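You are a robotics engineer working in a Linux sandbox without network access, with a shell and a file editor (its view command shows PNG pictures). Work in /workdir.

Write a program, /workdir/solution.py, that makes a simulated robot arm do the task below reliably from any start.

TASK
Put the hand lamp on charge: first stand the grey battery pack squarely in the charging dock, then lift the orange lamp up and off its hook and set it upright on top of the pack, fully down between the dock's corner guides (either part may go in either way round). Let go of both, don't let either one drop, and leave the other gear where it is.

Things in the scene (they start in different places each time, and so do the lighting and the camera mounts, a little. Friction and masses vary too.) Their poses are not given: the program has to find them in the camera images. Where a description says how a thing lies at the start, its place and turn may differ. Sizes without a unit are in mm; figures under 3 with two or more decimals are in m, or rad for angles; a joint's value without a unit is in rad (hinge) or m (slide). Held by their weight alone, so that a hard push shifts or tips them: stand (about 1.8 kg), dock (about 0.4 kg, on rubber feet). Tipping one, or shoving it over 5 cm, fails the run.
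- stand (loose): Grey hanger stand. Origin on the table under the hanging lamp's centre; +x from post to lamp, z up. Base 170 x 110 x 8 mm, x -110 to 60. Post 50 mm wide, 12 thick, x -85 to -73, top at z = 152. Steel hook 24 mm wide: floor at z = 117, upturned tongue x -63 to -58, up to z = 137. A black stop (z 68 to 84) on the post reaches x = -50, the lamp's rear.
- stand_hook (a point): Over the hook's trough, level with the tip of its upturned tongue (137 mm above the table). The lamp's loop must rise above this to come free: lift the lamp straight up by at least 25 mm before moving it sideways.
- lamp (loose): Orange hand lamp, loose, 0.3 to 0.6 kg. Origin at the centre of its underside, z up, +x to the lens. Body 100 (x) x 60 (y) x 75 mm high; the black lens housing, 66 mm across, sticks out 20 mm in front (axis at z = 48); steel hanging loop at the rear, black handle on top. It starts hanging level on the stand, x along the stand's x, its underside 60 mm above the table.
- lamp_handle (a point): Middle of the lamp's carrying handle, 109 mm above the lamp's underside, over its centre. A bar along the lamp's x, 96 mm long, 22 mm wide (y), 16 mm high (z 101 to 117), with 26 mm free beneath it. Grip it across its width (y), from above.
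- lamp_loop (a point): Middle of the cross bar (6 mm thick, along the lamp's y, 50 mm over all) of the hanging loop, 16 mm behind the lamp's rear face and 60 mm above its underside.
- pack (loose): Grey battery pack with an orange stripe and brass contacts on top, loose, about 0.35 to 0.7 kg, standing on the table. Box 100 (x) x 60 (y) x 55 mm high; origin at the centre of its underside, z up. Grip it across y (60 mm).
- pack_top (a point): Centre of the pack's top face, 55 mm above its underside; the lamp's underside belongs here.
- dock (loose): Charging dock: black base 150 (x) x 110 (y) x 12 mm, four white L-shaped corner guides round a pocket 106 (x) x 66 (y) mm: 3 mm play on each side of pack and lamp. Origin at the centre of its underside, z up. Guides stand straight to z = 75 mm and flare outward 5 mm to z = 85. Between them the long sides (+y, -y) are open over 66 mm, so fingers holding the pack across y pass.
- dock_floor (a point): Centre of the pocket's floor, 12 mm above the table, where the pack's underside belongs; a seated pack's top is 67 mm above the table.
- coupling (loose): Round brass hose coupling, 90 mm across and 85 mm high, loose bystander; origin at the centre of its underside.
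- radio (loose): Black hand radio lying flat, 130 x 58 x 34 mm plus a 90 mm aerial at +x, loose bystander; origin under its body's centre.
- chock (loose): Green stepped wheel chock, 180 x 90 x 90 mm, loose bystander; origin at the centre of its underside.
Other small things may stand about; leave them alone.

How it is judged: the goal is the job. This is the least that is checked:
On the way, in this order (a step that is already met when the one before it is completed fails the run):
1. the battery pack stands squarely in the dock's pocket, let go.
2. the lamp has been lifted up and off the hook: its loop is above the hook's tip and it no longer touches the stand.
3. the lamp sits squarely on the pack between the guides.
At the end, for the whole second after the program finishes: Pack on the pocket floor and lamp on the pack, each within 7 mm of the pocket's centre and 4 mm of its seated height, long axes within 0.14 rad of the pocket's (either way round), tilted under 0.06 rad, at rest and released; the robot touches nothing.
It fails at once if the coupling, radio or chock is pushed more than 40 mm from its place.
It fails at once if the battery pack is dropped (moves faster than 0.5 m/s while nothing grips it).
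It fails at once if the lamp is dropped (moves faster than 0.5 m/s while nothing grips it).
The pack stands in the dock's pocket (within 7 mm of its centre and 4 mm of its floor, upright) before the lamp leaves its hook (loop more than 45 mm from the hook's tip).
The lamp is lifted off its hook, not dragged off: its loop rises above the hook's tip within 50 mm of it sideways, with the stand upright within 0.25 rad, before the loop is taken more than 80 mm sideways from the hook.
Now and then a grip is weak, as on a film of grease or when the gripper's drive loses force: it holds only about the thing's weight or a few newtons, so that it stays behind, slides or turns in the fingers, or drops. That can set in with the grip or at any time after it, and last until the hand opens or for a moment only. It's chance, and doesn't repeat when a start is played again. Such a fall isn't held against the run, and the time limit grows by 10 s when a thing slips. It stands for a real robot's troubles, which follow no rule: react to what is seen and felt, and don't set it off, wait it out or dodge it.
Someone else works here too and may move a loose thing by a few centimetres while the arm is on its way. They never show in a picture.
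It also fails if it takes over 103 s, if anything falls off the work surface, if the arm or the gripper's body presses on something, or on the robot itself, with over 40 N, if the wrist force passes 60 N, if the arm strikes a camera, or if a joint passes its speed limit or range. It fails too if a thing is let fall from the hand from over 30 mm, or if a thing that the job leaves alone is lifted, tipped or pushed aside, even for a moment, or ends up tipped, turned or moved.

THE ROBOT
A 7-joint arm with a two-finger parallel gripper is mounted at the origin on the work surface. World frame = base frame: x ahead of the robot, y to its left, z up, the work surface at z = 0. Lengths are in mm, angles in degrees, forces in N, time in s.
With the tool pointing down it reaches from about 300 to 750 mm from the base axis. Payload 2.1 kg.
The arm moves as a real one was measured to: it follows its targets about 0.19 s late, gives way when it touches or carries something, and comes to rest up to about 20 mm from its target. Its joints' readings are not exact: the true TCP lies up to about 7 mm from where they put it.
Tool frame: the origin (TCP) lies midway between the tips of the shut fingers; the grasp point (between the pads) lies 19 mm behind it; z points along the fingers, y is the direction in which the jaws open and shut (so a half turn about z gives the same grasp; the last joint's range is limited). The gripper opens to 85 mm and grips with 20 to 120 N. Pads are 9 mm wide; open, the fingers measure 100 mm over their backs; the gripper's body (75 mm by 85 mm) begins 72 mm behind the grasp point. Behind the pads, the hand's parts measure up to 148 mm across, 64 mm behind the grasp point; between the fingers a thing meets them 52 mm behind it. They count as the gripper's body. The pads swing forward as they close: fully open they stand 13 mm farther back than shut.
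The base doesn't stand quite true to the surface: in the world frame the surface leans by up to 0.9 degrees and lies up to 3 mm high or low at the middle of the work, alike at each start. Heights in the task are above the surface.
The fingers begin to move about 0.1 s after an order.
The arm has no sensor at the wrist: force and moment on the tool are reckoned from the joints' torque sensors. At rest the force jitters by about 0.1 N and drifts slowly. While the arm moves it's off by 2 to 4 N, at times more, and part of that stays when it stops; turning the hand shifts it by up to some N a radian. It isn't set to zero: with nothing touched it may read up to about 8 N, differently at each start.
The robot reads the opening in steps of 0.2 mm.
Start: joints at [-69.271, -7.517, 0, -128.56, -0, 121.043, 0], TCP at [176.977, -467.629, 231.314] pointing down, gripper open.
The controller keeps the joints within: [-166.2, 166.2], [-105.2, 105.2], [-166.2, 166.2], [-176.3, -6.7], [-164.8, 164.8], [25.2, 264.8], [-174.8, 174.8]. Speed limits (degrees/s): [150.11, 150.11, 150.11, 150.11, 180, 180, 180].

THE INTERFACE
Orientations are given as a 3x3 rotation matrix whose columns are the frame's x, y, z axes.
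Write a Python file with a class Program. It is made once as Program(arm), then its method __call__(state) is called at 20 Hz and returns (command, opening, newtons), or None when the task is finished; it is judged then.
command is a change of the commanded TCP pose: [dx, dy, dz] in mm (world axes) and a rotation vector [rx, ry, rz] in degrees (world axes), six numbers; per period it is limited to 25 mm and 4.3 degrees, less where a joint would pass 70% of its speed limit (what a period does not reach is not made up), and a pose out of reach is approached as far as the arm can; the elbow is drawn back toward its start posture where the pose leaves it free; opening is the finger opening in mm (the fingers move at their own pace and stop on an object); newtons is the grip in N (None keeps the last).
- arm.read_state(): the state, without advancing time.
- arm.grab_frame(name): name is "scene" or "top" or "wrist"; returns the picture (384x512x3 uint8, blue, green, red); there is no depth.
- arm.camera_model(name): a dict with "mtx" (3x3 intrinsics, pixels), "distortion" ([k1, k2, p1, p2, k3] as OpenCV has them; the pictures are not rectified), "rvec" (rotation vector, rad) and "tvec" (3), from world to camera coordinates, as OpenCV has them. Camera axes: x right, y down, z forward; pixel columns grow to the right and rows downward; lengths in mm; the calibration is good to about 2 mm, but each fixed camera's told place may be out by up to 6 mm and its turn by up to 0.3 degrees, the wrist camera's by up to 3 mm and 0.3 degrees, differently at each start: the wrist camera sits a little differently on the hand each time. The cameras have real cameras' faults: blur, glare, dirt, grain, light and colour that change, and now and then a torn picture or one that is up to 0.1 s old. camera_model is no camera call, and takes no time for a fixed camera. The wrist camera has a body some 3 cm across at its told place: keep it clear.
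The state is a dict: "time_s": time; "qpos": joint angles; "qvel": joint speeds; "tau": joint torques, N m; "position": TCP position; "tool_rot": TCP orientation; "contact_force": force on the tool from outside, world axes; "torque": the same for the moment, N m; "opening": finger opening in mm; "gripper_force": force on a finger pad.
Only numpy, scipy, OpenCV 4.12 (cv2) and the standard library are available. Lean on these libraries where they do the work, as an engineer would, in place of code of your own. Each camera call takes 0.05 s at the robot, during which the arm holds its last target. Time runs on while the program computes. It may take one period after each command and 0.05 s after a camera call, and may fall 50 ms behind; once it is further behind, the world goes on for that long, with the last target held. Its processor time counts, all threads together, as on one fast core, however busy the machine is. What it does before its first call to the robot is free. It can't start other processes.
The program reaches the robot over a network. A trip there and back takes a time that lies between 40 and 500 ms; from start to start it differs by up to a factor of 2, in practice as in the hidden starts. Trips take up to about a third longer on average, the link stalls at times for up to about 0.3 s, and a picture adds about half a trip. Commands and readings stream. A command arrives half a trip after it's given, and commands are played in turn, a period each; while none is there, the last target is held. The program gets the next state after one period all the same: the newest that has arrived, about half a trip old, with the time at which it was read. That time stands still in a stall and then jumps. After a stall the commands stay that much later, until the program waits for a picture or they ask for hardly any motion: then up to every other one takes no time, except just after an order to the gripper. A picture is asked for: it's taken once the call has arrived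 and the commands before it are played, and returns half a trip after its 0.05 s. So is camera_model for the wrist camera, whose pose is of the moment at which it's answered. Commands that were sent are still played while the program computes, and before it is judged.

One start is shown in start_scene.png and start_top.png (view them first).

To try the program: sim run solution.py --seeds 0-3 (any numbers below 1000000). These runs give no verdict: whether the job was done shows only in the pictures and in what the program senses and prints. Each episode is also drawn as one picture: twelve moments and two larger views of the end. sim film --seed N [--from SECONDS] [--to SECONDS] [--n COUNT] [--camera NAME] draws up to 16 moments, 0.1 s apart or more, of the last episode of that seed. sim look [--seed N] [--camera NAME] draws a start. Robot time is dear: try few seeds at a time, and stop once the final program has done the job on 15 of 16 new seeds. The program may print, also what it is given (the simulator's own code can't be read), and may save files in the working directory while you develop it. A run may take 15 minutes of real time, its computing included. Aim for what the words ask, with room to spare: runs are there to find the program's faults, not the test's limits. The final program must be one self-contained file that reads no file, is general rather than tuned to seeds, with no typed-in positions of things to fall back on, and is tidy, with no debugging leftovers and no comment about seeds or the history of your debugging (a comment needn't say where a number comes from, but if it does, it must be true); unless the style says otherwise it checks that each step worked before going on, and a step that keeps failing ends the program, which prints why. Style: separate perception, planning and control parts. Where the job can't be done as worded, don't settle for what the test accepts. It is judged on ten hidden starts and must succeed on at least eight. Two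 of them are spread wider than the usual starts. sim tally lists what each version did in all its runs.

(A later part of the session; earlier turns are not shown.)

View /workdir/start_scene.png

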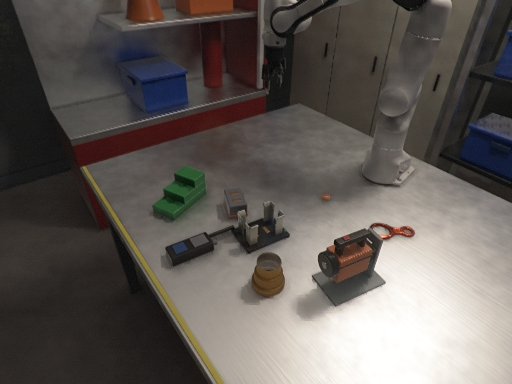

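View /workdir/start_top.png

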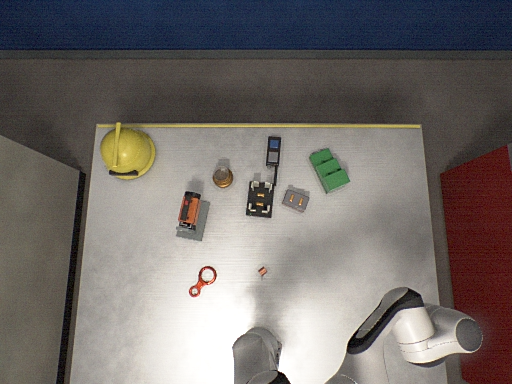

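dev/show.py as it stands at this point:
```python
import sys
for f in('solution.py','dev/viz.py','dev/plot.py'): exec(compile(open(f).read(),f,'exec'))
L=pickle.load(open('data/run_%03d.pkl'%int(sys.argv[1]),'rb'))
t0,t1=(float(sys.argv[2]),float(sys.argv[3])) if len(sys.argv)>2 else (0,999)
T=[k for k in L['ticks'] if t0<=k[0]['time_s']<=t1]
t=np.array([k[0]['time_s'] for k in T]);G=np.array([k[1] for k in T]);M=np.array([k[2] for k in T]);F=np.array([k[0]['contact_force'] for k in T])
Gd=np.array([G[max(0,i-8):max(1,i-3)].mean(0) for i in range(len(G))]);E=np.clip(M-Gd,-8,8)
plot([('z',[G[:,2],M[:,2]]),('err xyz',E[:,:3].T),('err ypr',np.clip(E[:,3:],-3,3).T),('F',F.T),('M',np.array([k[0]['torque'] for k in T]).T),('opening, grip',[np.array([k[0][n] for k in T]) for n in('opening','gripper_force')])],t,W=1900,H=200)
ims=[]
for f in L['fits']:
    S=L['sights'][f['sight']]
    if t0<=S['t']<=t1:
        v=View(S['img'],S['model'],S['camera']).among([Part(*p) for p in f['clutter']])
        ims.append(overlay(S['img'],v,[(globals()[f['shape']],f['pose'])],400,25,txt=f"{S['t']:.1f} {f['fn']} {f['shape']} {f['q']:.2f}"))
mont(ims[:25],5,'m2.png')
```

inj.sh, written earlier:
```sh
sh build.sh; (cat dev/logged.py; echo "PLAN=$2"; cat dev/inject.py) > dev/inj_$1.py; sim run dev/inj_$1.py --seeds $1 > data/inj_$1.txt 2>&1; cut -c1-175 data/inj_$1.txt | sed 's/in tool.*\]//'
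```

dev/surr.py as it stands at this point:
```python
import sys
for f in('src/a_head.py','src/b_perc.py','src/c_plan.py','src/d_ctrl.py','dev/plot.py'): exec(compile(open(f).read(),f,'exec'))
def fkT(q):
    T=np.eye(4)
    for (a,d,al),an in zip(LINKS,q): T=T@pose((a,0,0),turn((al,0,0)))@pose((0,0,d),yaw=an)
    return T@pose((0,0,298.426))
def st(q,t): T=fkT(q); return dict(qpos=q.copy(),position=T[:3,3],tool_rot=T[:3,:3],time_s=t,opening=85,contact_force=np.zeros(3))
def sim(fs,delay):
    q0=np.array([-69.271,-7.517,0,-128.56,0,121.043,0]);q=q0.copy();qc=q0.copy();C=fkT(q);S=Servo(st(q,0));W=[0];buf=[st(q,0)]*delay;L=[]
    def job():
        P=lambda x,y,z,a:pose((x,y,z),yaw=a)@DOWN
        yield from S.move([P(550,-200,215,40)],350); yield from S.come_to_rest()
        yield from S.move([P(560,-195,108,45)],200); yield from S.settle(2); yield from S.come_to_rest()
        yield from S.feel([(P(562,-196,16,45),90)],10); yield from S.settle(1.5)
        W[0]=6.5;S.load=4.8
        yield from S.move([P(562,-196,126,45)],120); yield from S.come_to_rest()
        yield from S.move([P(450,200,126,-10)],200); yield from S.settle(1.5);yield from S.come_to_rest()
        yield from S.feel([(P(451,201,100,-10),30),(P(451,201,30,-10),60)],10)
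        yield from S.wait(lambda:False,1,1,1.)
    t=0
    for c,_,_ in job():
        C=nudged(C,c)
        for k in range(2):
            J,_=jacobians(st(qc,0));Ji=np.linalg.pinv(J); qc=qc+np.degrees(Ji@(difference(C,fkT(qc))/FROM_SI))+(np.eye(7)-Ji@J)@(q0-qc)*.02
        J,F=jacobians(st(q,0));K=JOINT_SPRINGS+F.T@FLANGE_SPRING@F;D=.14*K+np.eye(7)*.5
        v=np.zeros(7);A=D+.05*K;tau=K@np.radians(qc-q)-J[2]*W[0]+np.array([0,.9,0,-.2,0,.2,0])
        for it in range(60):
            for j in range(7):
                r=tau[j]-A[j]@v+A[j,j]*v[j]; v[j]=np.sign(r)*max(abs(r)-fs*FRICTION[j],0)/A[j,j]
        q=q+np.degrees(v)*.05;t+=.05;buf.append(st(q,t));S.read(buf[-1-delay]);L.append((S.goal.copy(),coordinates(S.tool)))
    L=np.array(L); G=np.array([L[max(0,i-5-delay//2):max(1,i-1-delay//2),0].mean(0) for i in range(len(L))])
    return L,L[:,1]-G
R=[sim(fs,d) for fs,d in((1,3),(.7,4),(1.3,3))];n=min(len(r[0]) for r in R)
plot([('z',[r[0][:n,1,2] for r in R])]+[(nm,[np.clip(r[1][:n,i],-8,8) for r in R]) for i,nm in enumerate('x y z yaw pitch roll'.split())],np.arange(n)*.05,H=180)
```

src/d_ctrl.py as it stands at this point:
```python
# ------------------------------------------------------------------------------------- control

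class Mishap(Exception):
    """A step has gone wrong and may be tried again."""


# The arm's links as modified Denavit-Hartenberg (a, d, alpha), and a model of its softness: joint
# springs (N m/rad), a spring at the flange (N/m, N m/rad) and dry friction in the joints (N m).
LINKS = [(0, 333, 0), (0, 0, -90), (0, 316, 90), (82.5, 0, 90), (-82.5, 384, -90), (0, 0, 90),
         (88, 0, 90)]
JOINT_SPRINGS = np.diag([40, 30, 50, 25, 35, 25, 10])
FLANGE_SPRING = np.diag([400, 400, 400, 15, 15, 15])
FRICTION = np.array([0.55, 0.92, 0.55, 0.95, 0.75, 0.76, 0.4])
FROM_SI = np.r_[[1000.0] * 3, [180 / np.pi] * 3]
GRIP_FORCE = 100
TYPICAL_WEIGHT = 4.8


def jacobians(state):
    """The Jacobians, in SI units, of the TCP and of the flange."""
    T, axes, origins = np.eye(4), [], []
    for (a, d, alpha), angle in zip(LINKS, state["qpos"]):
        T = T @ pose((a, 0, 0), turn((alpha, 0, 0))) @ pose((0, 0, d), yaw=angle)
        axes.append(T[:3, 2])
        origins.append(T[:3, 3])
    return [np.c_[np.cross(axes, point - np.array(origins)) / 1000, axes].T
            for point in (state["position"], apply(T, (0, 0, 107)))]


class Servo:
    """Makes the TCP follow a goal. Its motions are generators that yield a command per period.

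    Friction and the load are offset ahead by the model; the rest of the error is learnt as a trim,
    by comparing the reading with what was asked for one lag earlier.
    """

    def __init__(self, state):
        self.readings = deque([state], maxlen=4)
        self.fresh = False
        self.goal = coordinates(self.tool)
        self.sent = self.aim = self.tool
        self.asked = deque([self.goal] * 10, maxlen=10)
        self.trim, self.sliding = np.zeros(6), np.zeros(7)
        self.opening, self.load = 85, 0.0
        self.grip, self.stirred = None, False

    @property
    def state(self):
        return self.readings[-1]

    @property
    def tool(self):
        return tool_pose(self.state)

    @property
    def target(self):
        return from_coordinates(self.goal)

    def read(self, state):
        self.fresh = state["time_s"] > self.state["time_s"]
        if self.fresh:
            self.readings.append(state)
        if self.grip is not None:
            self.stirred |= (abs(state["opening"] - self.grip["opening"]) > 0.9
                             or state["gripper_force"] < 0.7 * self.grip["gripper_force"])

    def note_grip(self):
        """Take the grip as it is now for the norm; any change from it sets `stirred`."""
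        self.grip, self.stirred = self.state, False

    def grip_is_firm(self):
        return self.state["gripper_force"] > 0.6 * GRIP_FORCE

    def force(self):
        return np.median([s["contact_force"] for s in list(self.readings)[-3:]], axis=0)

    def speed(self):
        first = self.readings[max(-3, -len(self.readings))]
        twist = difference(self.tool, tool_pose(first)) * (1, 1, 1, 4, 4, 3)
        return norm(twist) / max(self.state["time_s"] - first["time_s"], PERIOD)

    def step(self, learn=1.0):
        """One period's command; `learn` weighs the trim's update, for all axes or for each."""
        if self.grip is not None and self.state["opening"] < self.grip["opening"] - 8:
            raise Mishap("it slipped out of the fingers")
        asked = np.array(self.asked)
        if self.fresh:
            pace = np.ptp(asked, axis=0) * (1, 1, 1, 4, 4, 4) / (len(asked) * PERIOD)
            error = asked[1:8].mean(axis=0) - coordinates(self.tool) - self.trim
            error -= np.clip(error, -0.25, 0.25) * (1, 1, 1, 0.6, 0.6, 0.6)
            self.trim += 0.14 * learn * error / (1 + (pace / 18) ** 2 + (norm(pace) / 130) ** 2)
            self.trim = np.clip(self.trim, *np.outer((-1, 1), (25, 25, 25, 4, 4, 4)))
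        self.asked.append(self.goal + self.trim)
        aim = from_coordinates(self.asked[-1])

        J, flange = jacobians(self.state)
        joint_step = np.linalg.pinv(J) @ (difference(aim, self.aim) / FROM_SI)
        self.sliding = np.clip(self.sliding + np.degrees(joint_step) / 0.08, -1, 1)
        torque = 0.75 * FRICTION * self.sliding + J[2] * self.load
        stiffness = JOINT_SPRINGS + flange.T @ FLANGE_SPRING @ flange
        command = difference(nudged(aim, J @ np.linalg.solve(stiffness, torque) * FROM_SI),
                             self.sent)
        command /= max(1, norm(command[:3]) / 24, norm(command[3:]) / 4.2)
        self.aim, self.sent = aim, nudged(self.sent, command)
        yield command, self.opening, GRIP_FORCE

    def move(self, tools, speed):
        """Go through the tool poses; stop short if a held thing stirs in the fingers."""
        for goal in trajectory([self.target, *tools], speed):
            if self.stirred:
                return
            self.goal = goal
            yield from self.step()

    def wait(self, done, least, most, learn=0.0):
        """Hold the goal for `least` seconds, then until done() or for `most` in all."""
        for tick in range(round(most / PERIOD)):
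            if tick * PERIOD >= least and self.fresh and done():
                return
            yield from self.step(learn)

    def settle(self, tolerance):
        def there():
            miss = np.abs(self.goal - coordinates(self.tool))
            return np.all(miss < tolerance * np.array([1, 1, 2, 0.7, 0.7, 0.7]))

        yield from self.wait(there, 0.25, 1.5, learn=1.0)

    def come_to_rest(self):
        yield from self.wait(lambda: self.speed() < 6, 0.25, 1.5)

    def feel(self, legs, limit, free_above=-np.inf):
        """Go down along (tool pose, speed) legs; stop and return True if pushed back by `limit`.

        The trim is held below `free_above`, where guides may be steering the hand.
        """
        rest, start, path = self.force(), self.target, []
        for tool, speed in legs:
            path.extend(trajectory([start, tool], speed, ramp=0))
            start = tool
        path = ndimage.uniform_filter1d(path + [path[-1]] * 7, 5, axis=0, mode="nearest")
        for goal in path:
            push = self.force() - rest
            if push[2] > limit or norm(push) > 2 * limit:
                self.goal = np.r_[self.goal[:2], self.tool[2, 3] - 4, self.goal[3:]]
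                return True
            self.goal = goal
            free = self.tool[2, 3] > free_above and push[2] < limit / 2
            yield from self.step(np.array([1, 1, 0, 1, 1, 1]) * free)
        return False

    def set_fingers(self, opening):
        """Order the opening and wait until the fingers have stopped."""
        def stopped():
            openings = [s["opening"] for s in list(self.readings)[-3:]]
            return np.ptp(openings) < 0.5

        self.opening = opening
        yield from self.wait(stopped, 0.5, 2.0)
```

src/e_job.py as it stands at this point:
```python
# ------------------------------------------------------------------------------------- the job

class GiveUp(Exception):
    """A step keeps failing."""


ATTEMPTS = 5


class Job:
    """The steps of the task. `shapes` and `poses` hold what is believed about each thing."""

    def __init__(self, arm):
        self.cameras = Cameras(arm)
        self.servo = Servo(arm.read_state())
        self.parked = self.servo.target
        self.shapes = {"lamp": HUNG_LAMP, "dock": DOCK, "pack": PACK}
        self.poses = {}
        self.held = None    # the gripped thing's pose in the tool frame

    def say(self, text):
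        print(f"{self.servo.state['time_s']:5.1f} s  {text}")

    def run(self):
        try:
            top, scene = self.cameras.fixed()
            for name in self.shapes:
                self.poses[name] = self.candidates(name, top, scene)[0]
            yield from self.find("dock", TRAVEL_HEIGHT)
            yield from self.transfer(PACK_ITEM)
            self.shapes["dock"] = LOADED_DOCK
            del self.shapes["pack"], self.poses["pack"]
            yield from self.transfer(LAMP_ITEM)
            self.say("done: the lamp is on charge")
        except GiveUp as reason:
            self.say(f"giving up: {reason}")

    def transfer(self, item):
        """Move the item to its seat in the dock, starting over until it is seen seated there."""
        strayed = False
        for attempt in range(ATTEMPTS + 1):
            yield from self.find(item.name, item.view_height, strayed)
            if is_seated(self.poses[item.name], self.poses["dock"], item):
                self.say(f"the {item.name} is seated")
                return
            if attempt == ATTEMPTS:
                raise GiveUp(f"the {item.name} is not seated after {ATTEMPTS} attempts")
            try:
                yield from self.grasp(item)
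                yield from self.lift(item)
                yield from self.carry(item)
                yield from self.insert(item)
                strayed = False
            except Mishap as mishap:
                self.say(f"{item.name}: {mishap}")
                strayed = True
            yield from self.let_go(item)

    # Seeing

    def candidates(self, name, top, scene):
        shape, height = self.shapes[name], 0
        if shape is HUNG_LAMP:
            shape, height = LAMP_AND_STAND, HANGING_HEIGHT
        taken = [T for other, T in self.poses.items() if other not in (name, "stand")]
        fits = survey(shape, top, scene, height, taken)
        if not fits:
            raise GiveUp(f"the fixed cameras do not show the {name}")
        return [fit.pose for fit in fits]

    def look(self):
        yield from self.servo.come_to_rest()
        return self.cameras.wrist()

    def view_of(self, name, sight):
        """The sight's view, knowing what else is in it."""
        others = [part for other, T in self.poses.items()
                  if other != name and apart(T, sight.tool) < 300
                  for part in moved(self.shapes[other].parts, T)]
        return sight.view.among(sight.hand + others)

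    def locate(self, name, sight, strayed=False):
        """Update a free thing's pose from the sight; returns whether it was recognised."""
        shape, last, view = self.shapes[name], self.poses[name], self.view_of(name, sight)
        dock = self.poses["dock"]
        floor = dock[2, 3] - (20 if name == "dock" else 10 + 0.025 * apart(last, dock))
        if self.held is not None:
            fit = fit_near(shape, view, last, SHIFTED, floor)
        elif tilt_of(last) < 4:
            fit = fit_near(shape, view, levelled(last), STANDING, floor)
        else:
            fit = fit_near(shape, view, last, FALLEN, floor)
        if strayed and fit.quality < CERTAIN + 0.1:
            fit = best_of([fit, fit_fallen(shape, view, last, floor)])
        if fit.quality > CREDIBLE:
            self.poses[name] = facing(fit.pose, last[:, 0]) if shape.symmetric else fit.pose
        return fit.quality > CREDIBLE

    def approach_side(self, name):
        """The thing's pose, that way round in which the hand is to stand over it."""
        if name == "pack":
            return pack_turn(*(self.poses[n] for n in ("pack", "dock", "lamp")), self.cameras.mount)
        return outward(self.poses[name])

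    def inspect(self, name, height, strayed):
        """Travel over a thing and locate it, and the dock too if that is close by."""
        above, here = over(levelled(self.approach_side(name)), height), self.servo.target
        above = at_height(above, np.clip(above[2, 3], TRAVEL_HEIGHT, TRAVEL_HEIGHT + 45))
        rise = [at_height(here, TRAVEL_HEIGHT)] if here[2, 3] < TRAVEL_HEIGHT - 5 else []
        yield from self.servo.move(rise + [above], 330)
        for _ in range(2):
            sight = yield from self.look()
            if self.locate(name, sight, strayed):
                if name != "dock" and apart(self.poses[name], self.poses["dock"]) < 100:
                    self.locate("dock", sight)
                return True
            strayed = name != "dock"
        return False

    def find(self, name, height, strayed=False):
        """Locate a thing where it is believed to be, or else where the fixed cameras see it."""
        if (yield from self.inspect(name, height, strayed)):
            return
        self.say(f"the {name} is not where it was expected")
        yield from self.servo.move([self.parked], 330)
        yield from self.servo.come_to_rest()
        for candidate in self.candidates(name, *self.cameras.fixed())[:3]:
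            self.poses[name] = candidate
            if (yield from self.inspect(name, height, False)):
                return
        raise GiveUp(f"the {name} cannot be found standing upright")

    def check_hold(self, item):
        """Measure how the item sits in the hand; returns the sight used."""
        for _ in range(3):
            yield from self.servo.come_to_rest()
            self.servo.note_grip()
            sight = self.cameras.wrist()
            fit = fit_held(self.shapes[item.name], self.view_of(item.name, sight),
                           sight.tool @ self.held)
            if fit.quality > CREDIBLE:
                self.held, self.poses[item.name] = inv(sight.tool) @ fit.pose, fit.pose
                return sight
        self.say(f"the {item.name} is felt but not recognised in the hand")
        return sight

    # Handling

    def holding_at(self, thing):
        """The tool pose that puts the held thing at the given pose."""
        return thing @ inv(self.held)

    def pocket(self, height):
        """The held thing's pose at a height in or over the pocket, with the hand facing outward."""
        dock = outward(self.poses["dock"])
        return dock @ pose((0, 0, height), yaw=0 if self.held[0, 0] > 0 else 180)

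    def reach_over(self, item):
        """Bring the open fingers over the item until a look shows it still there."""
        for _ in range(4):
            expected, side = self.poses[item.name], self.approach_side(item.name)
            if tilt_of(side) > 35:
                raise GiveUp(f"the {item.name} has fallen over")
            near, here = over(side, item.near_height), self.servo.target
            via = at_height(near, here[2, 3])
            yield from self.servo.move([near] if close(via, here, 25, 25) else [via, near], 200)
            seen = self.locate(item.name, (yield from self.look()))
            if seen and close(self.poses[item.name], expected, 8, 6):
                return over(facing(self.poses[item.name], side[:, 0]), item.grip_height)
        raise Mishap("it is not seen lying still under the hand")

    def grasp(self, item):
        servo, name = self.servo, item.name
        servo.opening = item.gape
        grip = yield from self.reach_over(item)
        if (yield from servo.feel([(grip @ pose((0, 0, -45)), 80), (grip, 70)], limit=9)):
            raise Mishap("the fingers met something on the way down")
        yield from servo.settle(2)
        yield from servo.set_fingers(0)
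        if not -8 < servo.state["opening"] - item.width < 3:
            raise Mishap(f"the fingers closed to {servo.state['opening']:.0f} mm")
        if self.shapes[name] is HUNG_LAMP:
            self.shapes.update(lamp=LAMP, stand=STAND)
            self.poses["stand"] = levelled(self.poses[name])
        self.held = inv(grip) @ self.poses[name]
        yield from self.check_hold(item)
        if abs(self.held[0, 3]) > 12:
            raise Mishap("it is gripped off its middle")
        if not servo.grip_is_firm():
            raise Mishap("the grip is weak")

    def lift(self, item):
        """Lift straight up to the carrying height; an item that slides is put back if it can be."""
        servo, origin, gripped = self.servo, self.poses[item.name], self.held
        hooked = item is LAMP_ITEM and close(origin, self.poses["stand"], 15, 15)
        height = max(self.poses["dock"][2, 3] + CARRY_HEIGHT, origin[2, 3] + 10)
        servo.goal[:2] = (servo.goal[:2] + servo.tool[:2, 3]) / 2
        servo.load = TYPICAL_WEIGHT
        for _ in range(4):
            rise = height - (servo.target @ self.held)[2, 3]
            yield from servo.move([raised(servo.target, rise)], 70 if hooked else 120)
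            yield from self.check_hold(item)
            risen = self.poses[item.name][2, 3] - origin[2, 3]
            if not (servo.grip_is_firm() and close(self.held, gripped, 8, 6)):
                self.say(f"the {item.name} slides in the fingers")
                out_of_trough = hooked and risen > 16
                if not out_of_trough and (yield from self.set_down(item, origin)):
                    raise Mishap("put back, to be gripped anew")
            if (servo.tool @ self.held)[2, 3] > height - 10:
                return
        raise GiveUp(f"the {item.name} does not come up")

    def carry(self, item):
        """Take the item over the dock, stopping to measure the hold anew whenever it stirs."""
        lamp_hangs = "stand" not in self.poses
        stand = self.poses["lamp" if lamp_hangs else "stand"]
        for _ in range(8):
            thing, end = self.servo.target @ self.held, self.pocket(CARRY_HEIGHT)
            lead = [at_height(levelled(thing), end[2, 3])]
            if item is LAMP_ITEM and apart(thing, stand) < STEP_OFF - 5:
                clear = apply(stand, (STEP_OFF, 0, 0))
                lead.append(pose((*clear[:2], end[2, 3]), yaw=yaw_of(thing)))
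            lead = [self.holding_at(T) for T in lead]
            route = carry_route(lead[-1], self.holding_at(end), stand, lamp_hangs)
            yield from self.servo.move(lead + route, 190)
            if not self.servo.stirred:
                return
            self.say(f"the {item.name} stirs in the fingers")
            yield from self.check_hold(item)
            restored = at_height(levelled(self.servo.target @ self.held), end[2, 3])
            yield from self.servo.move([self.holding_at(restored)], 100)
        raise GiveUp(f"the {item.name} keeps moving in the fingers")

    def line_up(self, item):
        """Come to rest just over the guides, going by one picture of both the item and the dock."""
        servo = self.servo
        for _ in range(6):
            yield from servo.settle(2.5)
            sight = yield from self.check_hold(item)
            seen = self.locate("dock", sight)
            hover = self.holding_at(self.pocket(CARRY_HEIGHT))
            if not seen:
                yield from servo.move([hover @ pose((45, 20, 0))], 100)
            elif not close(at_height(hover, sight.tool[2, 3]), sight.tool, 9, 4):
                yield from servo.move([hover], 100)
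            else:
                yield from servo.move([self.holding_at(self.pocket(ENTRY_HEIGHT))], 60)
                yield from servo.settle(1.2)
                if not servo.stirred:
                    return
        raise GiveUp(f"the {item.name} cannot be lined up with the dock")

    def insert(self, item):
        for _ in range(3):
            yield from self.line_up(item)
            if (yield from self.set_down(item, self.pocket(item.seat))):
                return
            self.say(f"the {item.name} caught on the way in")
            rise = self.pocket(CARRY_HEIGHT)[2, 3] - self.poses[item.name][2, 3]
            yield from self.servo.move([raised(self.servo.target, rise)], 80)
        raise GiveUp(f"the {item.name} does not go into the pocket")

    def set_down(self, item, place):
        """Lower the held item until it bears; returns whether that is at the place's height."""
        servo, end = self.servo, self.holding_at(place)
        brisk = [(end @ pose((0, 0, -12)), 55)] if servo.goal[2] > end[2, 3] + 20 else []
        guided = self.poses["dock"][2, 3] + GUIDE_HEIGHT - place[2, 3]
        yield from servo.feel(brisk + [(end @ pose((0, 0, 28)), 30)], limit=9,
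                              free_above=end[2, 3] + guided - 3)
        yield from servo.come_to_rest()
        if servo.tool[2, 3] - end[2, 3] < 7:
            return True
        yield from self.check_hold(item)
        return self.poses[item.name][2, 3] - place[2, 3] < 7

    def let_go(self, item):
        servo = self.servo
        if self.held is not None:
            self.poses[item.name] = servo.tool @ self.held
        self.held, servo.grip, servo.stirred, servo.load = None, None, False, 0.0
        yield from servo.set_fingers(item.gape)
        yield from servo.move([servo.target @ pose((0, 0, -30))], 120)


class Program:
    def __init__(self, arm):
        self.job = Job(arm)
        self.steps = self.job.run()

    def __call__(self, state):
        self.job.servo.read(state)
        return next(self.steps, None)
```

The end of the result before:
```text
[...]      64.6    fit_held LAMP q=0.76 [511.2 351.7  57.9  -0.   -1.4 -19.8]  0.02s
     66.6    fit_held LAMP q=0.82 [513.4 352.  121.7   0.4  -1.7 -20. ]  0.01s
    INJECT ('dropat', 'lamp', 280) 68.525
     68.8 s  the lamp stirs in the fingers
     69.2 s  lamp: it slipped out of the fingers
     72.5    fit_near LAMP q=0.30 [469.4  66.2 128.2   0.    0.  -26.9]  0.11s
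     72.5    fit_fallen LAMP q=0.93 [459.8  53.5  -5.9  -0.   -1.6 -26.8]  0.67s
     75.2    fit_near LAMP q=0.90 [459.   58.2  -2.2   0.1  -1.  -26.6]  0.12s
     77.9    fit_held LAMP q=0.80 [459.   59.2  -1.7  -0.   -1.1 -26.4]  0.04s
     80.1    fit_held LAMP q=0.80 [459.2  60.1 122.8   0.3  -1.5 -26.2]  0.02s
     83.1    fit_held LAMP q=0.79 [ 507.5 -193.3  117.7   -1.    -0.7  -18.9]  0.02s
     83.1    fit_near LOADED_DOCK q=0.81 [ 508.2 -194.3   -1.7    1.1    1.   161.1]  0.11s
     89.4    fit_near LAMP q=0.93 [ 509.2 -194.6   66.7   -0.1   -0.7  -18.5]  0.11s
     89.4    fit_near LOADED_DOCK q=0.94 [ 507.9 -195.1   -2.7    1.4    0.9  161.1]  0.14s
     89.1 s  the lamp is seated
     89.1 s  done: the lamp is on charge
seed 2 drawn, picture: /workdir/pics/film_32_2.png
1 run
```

```bash
cd /workdir; python3 dev/show.py 36794 14 80
```

View /workdir/m.png

View /workdir/m2.png

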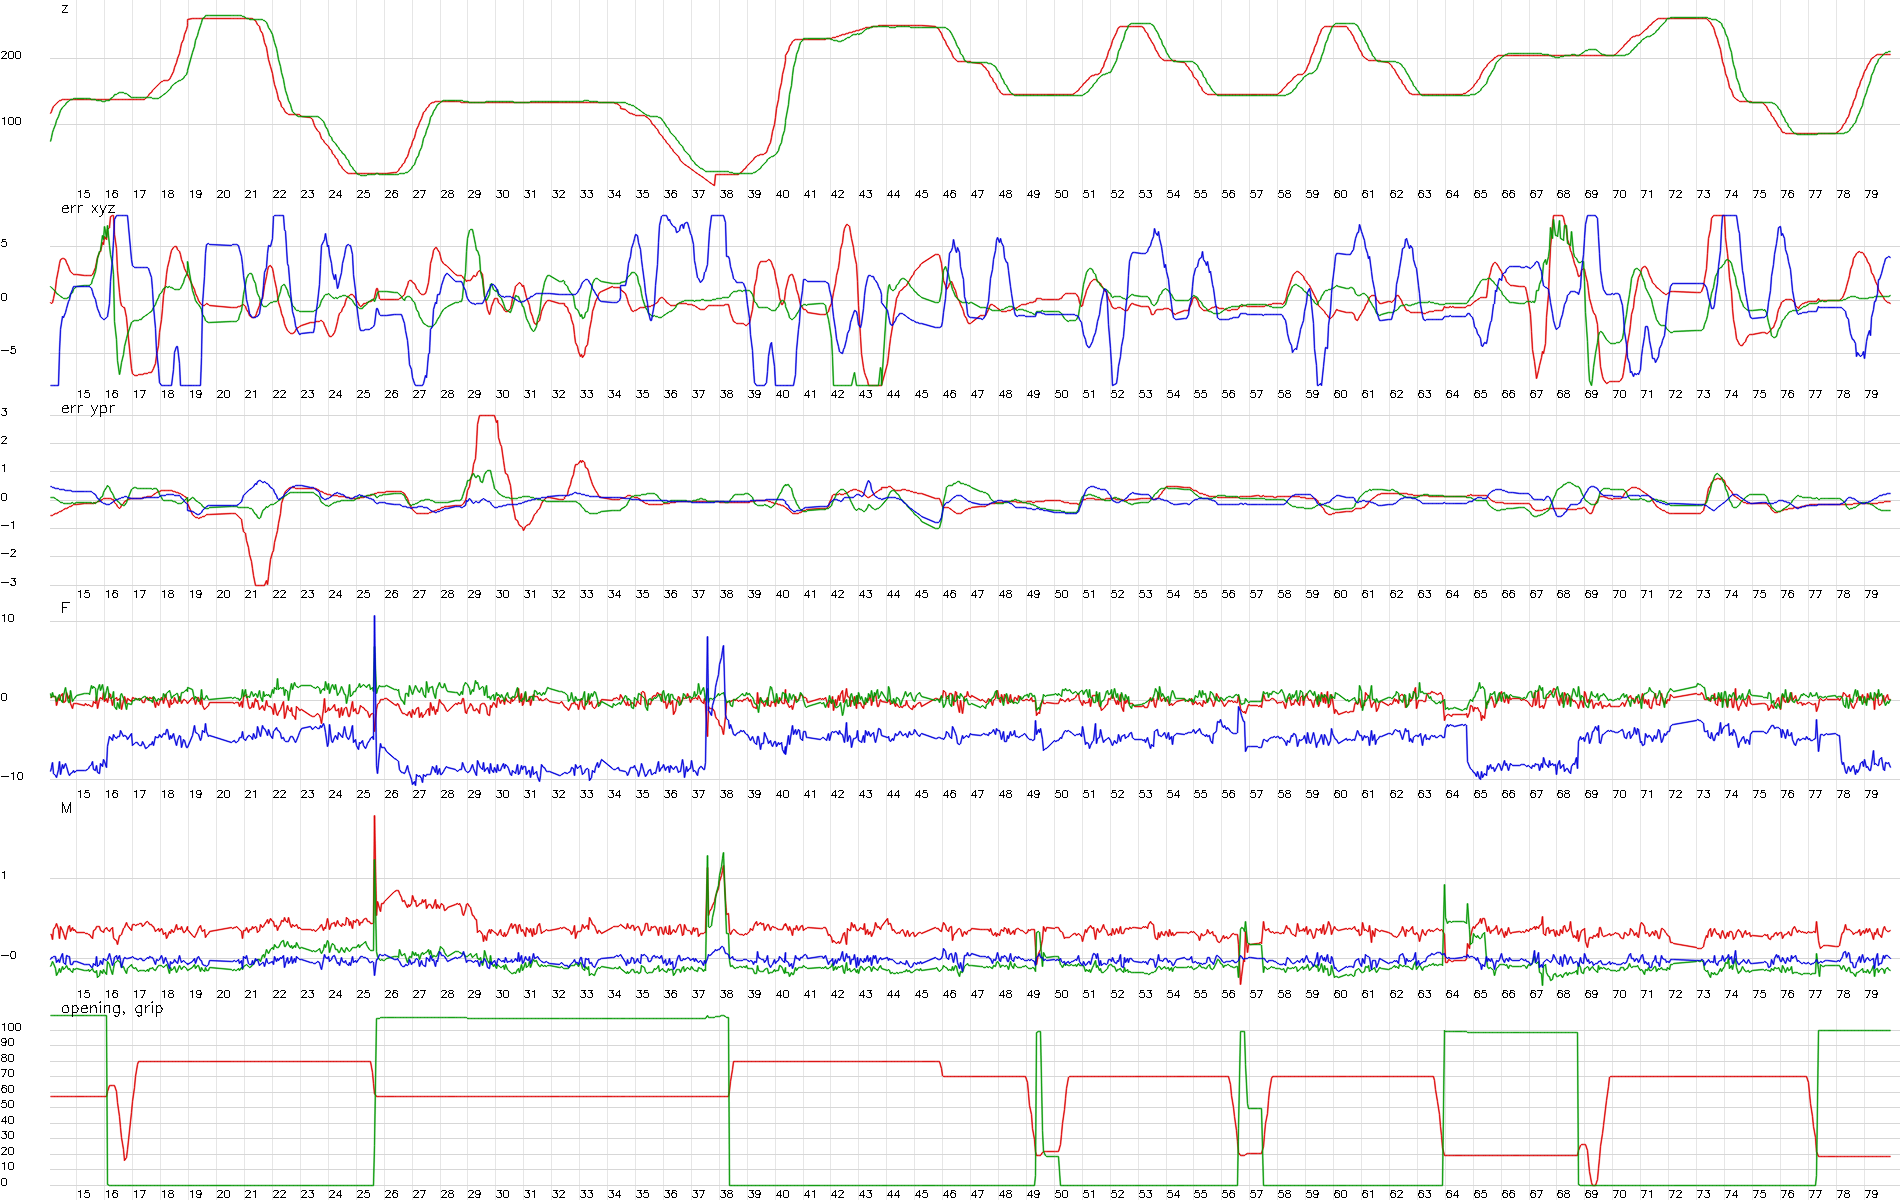

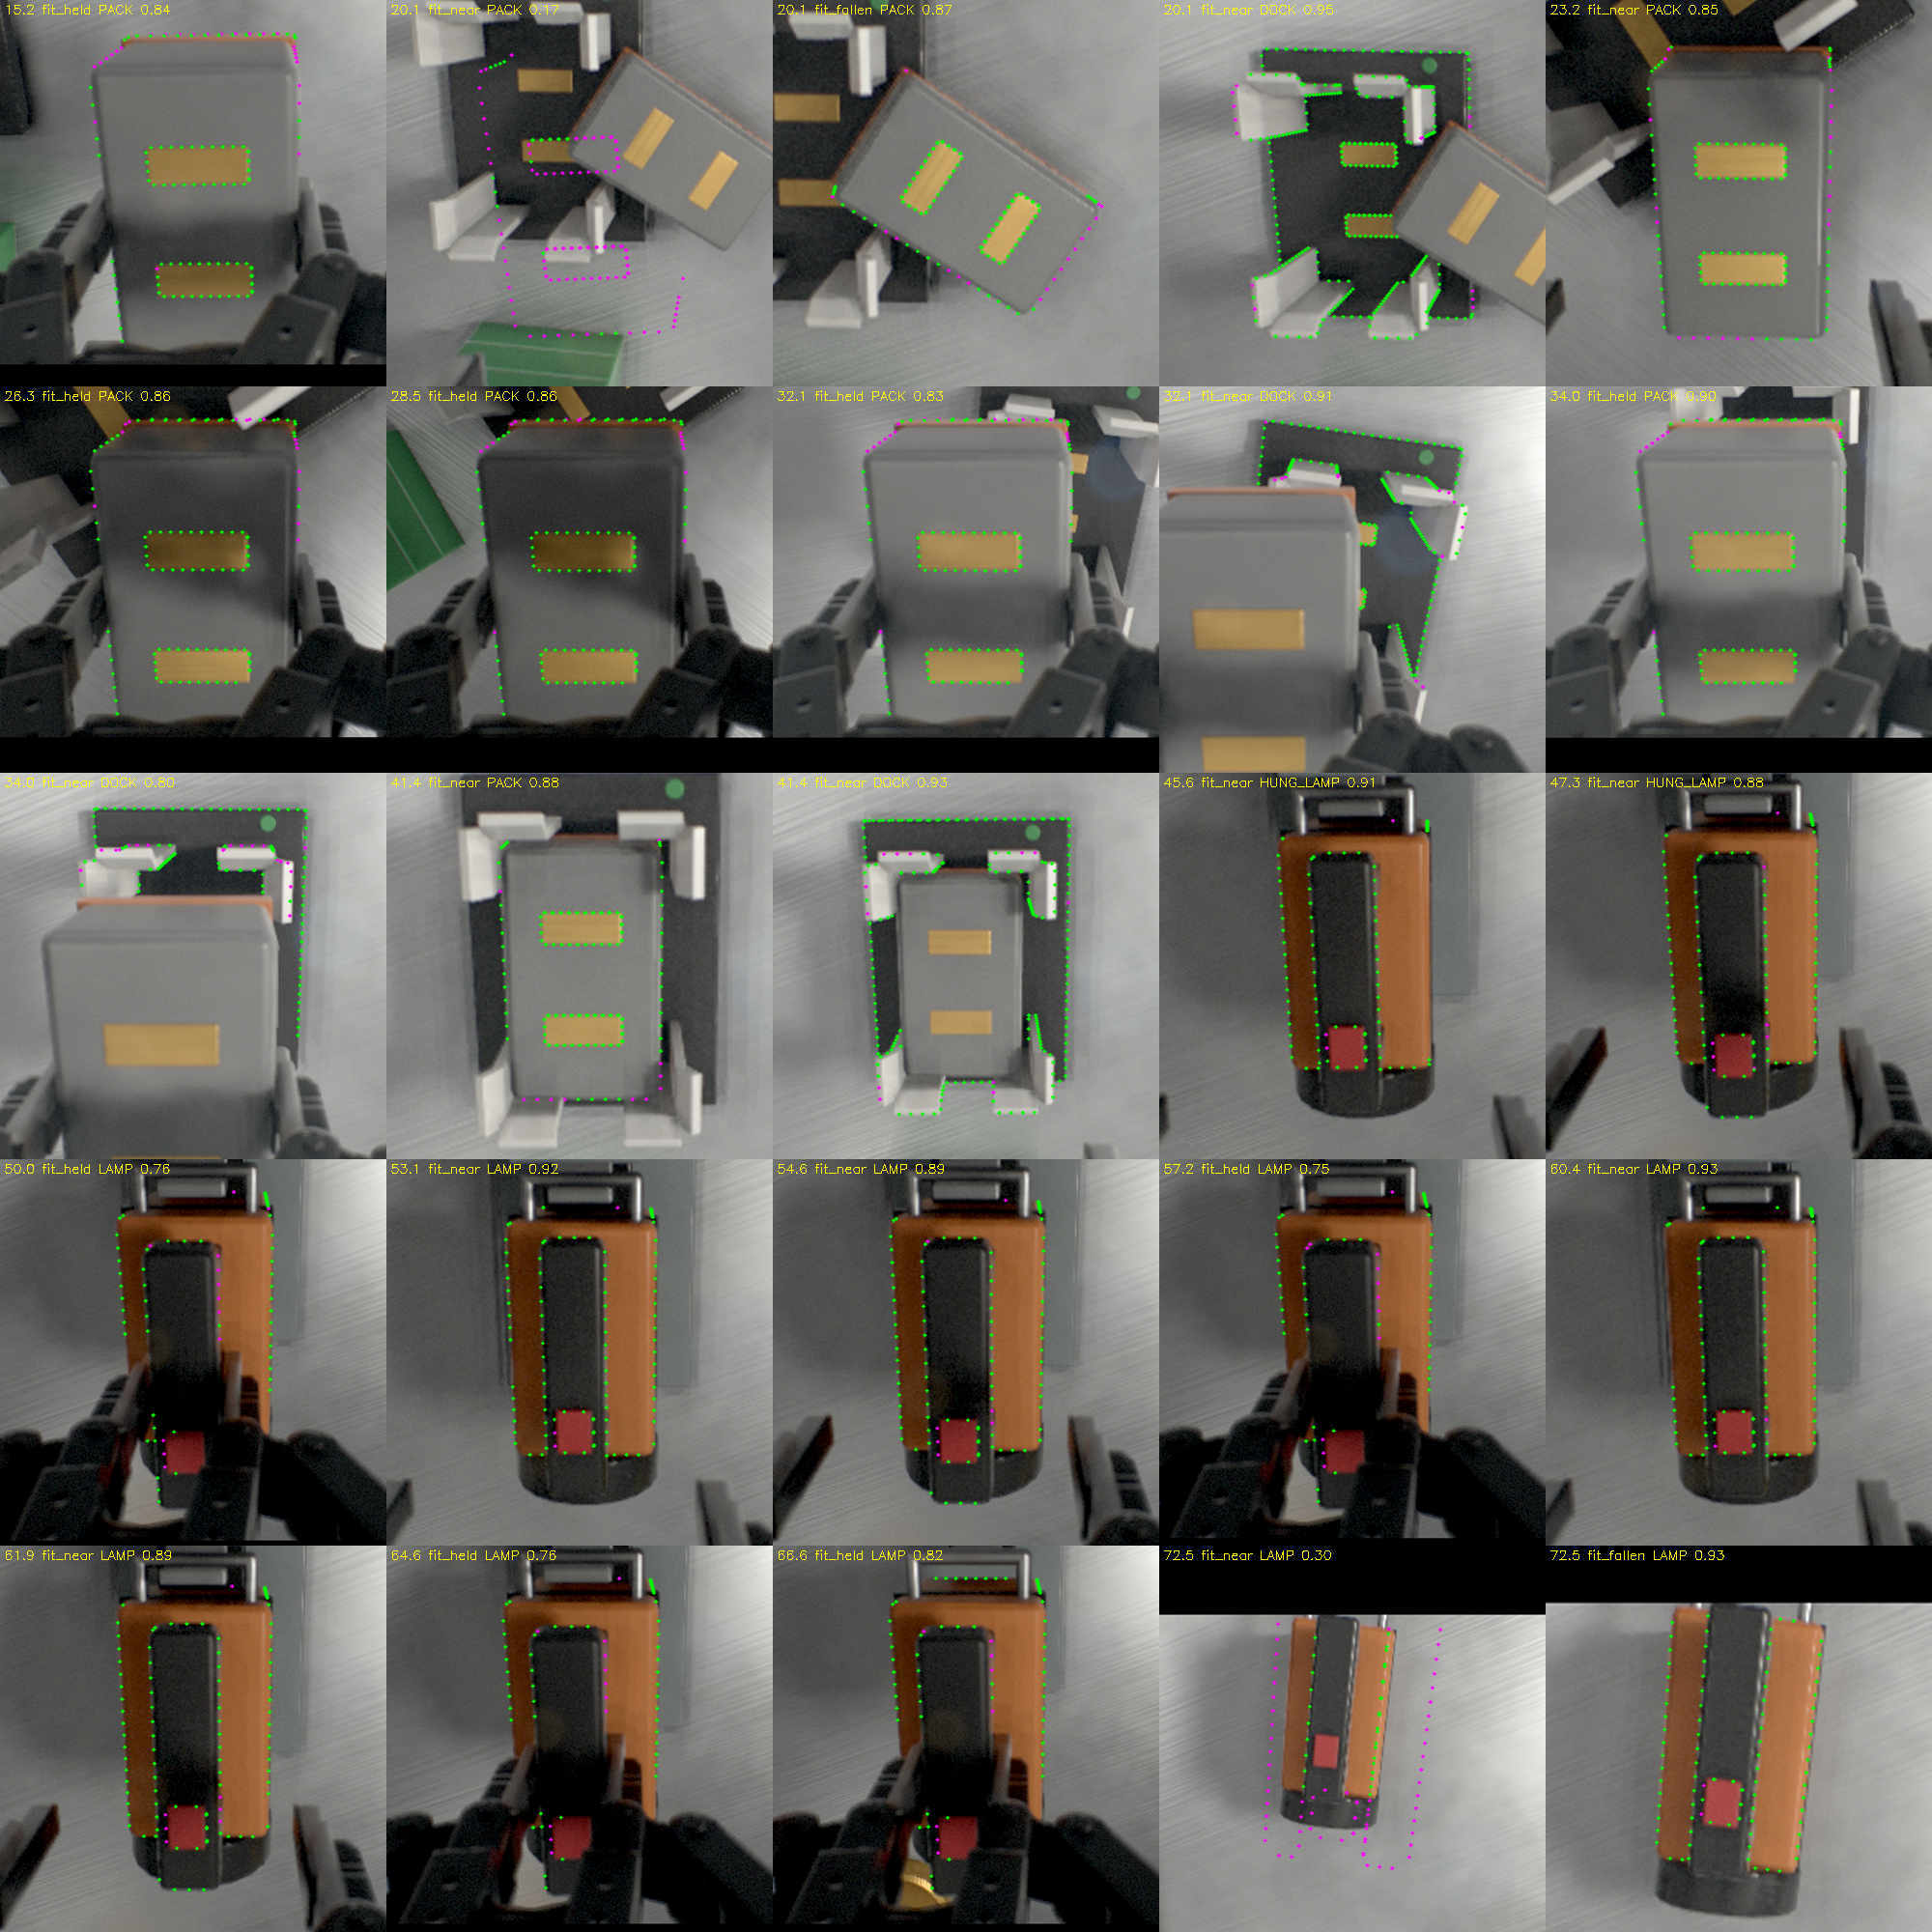

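```bash
cd /workdir; cat > dev/ed.py <<'E'
def edit(fn,*pairs):
    s=open(fn).read()
    for a,b in pairs:
        assert s.count(a)==1,(fn,a,s.count(a)); s=s.replace(a,b)
    open(fn,'w').write(s)
E
python3 - <<'E'
exec(open('dev/ed.py').read())
edit('src/d_ctrl.py',("< 0.7 * self.grip","< 0.8 * self.grip"),("> 0.6 * GRIP_FORCE","> 0.8 * GRIP_FORCE"),
('''    def grip_is_firm(self):''','''    def forget_grip(self):
        self.grip, self.stirred, self.load = None, False, 0.0

    def grip_is_firm(self):'''))
s=open('src/e_job.py').read()
a=s.index('        yield from servo.set_fingers(0)');b=s.index('    def lift(')
s=s[:a]+'''        if self.shapes[name] is HUNG_LAMP:
            self.shapes.update(lamp=LAMP, stand=STAND)
            self.poses["stand"] = levelled(self.poses[name])
        for _ in range(3):
            yield from servo.set_fingers(0)
            if not -8 < servo.state["opening"] - item.width < 3:
                raise Mishap(f"the fingers closed to {servo.state['opening']:.0f} mm")
            self.held = inv(grip) @ self.poses[name]
            yield from self.check_hold(item)
            if abs(self.held[0, 3]) > 12:
                raise Mishap("it is gripped off its middle")
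            if servo.grip_is_firm():
                return
            self.say(f"the grip on the {name} is weak")
            servo.forget_grip()
            yield from servo.set_fingers(item.gape)
        raise Mishap("no firm grip")

'''+s[b:]
open('src/e_job.py','w').write(s)
edit('src/e_job.py',("        self.held, servo.grip, servo.stirred, servo.load = None, None, False, 0.0\n","        self.held = None\n        servo.forget_grip()\n"))
E
sh inj.sh 7 "[('lateshift','pack',(0,22)),('latedock','pack',(20,0)),('droplift','lamp',190),('latedock','lamp',(0,7))]" > a.txt & sleep 2; sh inj.sh 10 "[('lateshift','pack',(25,0)),('dockshift','lamp',(-35,20)),('dropoff','lamp',22),('dropat','pack',25)]" > b.txt; wait; cat a.txt b.txt
```

```text
seed 7: stopped at 103.01 s: out of time (103.01 s, 7.04 s of it while the program computed)
  peaks (forces smoothed over 0.04 s; joint_speed as a share of its limit): {'wrist_N': 19.75, 'joint_speed': 0.36}
  printed:
    /workdir/data/run_28848.pkl
      5.6    fit_near DOCK q=0.91 [596.  214.2  -0.1   0.4   1.2 169.8]  0.13s
      7.8    fit_near PACK q=0.95 [451.5 -14.4  -3.1  -0.2  -0.4  15.7]  0.08s
      9.7    fit_near PACK q=0.94 [450.8 -12.8  -2.6  -0.2  -0.6  15.9]  0.08s
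    INJECT ('lateshift', 'pack', (0, 22))
     11.1 s  pack: the fingers met something on the way down
     14.4    fit_near PACK q=0.94 [453.5 -14.8  -3.6  -0.   -0.6  14.2]  0.08s
     16.3    fit_near PACK q=0.94 [453.4 -13.   -2.6  -0.3  -0.7  14.3]  0.09s
     19.2    fit_held PACK q=0.90 [455.2 -12.6  -1.4   0.1  -2.2  14.8]  0.03s
     21.4    fit_held PACK q=0.94 [453.8 -13.6 120.9   0.   -1.2  14.2]  0.02s
     24.6    fit_held PACK q=0.84 [594.7 214.  118.1  -0.6  -0.6 -10.4]  0.02s
     24.6    fit_near DOCK q=0.81 [594.6 214.7   0.6   0.5   1.3 170.1]  0.10s
    INJECT ('latedock', 'pack', (20, 0))
     28.5    fit_held PACK q=0.84 [617.3 218.1  86.3  -0.   -2.3 -10. ]  0.03s
     28.3 s  the pack caught on the way in
     30.3    fit_held PACK q=0.87 [614.5 215.7 113.2  -0.4  -1.2 -10. ]  0.02s
     30.3    fit_near DOCK q=0.94 [594.7 214.    0.8   0.6   1.5 170.1]  0.09s
     31.9    fit_held PACK q=0.86 [589.7 214.7 121.1  -0.5  -1.2  -9.6]  0.02s
     31.9    fit_near DOCK q=0.85 [595.2 214.7   1.2   0.6   1.7 170.1]  0.11s
     39.9    fit_near PACK q=0.87 [597.1 211.6  13.6  -0.1  -0.7 -10.3]  0.08s
     39.9    fit_near DOCK q=0.83 [596.  213.5   1.1   0.5   1.6 169.8]  0.09s
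     39.7 s  the pack is seated
     43.7    fit_near HUNG_LAMP q=0.82 [ 602.4 -375.3   60.5   -0.7   -1.4  -12.6]  0.07s
     45.3    fit_near HUNG_LAMP q=0.87 [ 601.9 -373.1   62.8   -0.5   -1.3  -12.6]  0.07s
     48.2    fit_held LAMP q=0.81 [ 601.9 -372.1   63.1   -0.    -1.1  -12.6]  0.02s
    INJECT ('droplift', 'lamp', 190) 49.15
     49.8 s  lamp: it slipped out of the fingers
     53.1    fit_near LAMP q=0.08 [ 579.4 -330.3  127.    -0.1   -0.1   19.6]  0.09s
     53.1    fit_fallen LAMP q=0.47 [ 626.1 -282.5   58.8   -6.     3.1  171.3]  0.39s
     53.8    fit_near LAMP q=0.12 [ 579.3 -330.2  120.9   -0.2    0.    16.1]  0.08s
     53.8    fit_fallen LAMP q=0.51 [ 626.8 -282.3   57.5   -6.1    3.2  171.2]  0.33s
     56.0    fit_near LAMP q=0.46 [ 617.7 -277.    47.8    0.4    5.2  171.4]  0.07s
     57.1    fit_near LAMP q=0.48 [ 618.3 -277.2   48.     0.3    5.3  171.4]  0.06s
     58.2    fit_near LAMP q=0.48 [ 623.  -277.9   49.2    0.3    1.8  171.7]  0.09s
     59.4    fit_near LAMP q=0.50 [ 627.5 -278.8   49.6    0.4    9.6  170.8]  0.06s
     59.2 s  lamp: it is not seen lying still under the hand
     62.5    fit_near LAMP q=0.49 [ 637.8 -280.7   59.4    6.6    2.3  171.6]  0.10s
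     62.5    fit_fallen LAMP q=0.49 [ 622.3 -278.2   60.     6.4   -2.6  171.5]  0.36s
     63.1    fit_near LAMP q=0.51 [ 638.7 -281.    59.1    6.6    2.8  171.6]  0.10s
     63.1    fit_fallen LAMP q=0.52 [ 633.2 -280.2   58.     6.6    8.7  171.6]  0.47s
     65.3    fit_near LAMP q=0.49 [ 628.1 -276.7   46.5   11.7    2.7  171.6]  0.11s
     66.5    fit_near LAMP q=0.45 [ 641.6 -279.    47.    11.8    2.8  171.7]  0.05s
     67.7    fit_near LAMP q=0.51 [ 627.2 -276.8   46.3   11.8    1.3  171.4]  0.06s
     69.4    fit_near LAMP q=0.46 [ 639.5 -281.    41.9   17.2    2.7  171.6]  0.06s
     69.2 s  lamp: it is not seen lying still under the hand
     72.6    fit_near LAMP q=0.47 [ 610.6 -276.5   59.9    6.7   -1.7  171.5]  0.06s
     72.6    fit_fallen LAMP q=0.49 [ 671.  -276.   -17.7   -1.8   -9.6   -8.7]  0.30s
     73.4    fit_near LAMP q=0.50 [ 627.5 -278.8   59.3    6.6   -0.   171.5]  0.08s
     73.4    fit_fallen LAMP q=0.45 [ 612.4 -276.7   58.     6.7    1.7  171.7]  0.32s
     73.2 s  the lamp is not where it was expected
     80.5    fit_near LAMP q=0.17 [ 631.5 -279.6   11.1   -0.7    0.1  179.1]  0.07s
     81.0    fit_near LAMP q=0.16 [ 631.9 -280.     8.9   -0.     0.1 -179.8]  0.08s
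     81.0    fit_fallen LAMP q=0.55 [ 640.2 -281.6   49.4   -5.4    3.9  171.6]  0.35s
     83.4    fit_near LAMP q=0.47 [ 634.8 -279.6   48.4    1.     2.   171.7]  0.05s
     84.6    fit_near LAMP q=0.49 [ 624.4 -278.1   47.2    1.4    6.6  171.3]  0.08s
     85.8    fit_near LAMP q=0.44 [ 615.5 -276.7   47.2    1.2    2.6  171.5]  0.07s
     87.0    fit_near LAMP q=0.51 [ 624.1 -278.2   47.     1.2    6.5  171.3]  0.12s
     86.8 s  lamp: it is not seen lying still under the hand
     90.0    fit_near LAMP q=0.48 [ 632.6 -280.4   57.4    6.7    8.7  171.7]  0.07s
     90.0    fit_fallen LAMP q=0.49 [ 632.1 -280.4   57.9    6.7    8.5  171.7]  0.35s
     90.8    fit_near LAMP q=0.46 [ 619.9 -277.9   58.4    6.6    2.8  171.7]  0.08s
     90.8    fit_fallen LAMP q=0.54 [ 626.9 -279.    58.8    6.6    3.6  171.7]  0.40s
     93.0    fit_near LAMP q=0.50 [ 622.8 -276.2   48.5   11.7    1.9  171.6]  0.08s
     94.2    fit_near LAMP q=0.51 [ 630.3 -277.4   48.9   11.7    2.   171.4]  0.08s
     95.9    fit_near LAMP q=0.43 [ 612.1 -264.4   58.3   12.8    1.1  171. ]  0.07s
     97.1    fit_near LAMP q=0.41 [ 611.2 -264.2   58.3   12.7    0.8  170.7]  0.08s
     96.9 s  lamp: it is not seen lying still under the hand
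    100.5    fit_near LAMP q=0.45 [ 613.  -277.1   59.7    6.6   -1.2  171.3]  0.08s
    100.5    fit_fallen LAMP q=0.44 [ 595.6 -274.7   63.4    6.7   -9.2  171.5]  0.29s
    101.3    fit_near LAMP q=0.44 [ 613.6 -277.2   59.7    6.7   -0.9  171.5]  0.08s
    101.3    fit_fallen LAMP q=0.45 [ 595.7 -274.6   62.4    6.7   -9.2  171.5]  0.33s
    101.2 s  the lamp is not where it was expected
seed 7 drawn, picture: /workdir/pics/film_33_7.png
1 run
seed 10: ran (47.0 s, 2.5 s of it while the program computed)
  peaks (forces smoothed over 0.04 s; joint_speed as a share of its limit): {'wrist_N': 12.37, 'joint_speed': 0.32}
  printed:
    /workdir/data/run_40010.pkl
      6.0    fit_near DOCK q=0.96 [610.3 215.   -2.7   0.8   1.2 172.8]  0.13s
      8.6    fit_near PACK q=0.93 [ 457.1 -118.7   -5.4   -0.8    1.4   97.5]  0.08s
     10.6    fit_near PACK q=0.91 [ 457.1 -117.3   -4.8   -1.2    1.8   97.8]  0.08s
    INJECT ('lateshift', 'pack', (25, 0))
     13.7    fit_held PACK q=0.85 [ 458.6 -113.9   -2.1   -2.5    0.6   98.6]  0.22s
     13.5 s  pack: it is gripped off its middle
     17.3    fit_near PACK q=0.93 [ 458.4 -118.5   -4.5   -1.     1.6   98.1]  0.08s
     19.2    fit_near PACK q=0.90 [ 458.2 -116.5   -4.3   -0.9    1.5   98.3]  0.08s
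     22.2    fit_held PACK q=0.81 [ 458.3 -114.5   -1.9   -1.     1.1   98.4]  0.02s
     22.0 s  the grip on the pack is weak
     23.8    fit_held PACK q=0.82 [ 458.6 -114.5   -1.9   -1.1    1.2   98.5]  0.02s
     23.5 s  the grip on the pack is weak
     25.3    fit_held PACK q=0.83 [ 459.  -114.5   -2.    -1.1    1.2   98.5]  0.02s
     27.6    fit_held PACK q=0.90 [ 460.2 -114.1  119.    -1.5    1.3   98.3]  0.02s
     29.0 s  the pack stirs in the fingers
     30.1    fit_held PACK q=0.90 [535.9  58.1 111.2  -0.4   2.3 136.3]  0.02s
    INJECT ('dropat', 'pack', 25) 31.9667
     32.3 s  the pack stirs in the fingers
     32.7 s  pack: it slipped out of the fingers
     36.3    fit_near PACK q=0.16 [ 634.5  227.2  120.9    1.4    0.8 -177.7]  0.10s
     36.3    fit_fallen PACK q=0.22 [ 628.6  226.9   86.1   -7.9   14.3 -101.5]  0.31s
     37.1    fit_near PACK q=0.18 [ 637.   228.2  118.     0.3   -0.2 -178.1]  0.07s
     37.1    fit_fallen PACK q=0.23 [ 700.   246.    23.   -25.    -2.6 -148. ]  0.27s
     36.9 s  the pack is not where it was expected
     44.8    fit_near PACK q=0.25 [262.  -44.9  -0.3  -0.   -0.   39.6]  0.05s
     45.3    fit_near PACK q=0.16 [291.  -11.6  -6.    0.1  -0.   57.6]  0.06s
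     45.3    fit_fallen PACK q=0.22 [250.4 111.6  36.5  -3.7  -8.2  85.5]  0.25s
     45.1 s  giving up: the pack cannot be found standing upright
seed 10 drawn, picture: /workdir/pics/film_34_10.png
1 run
```

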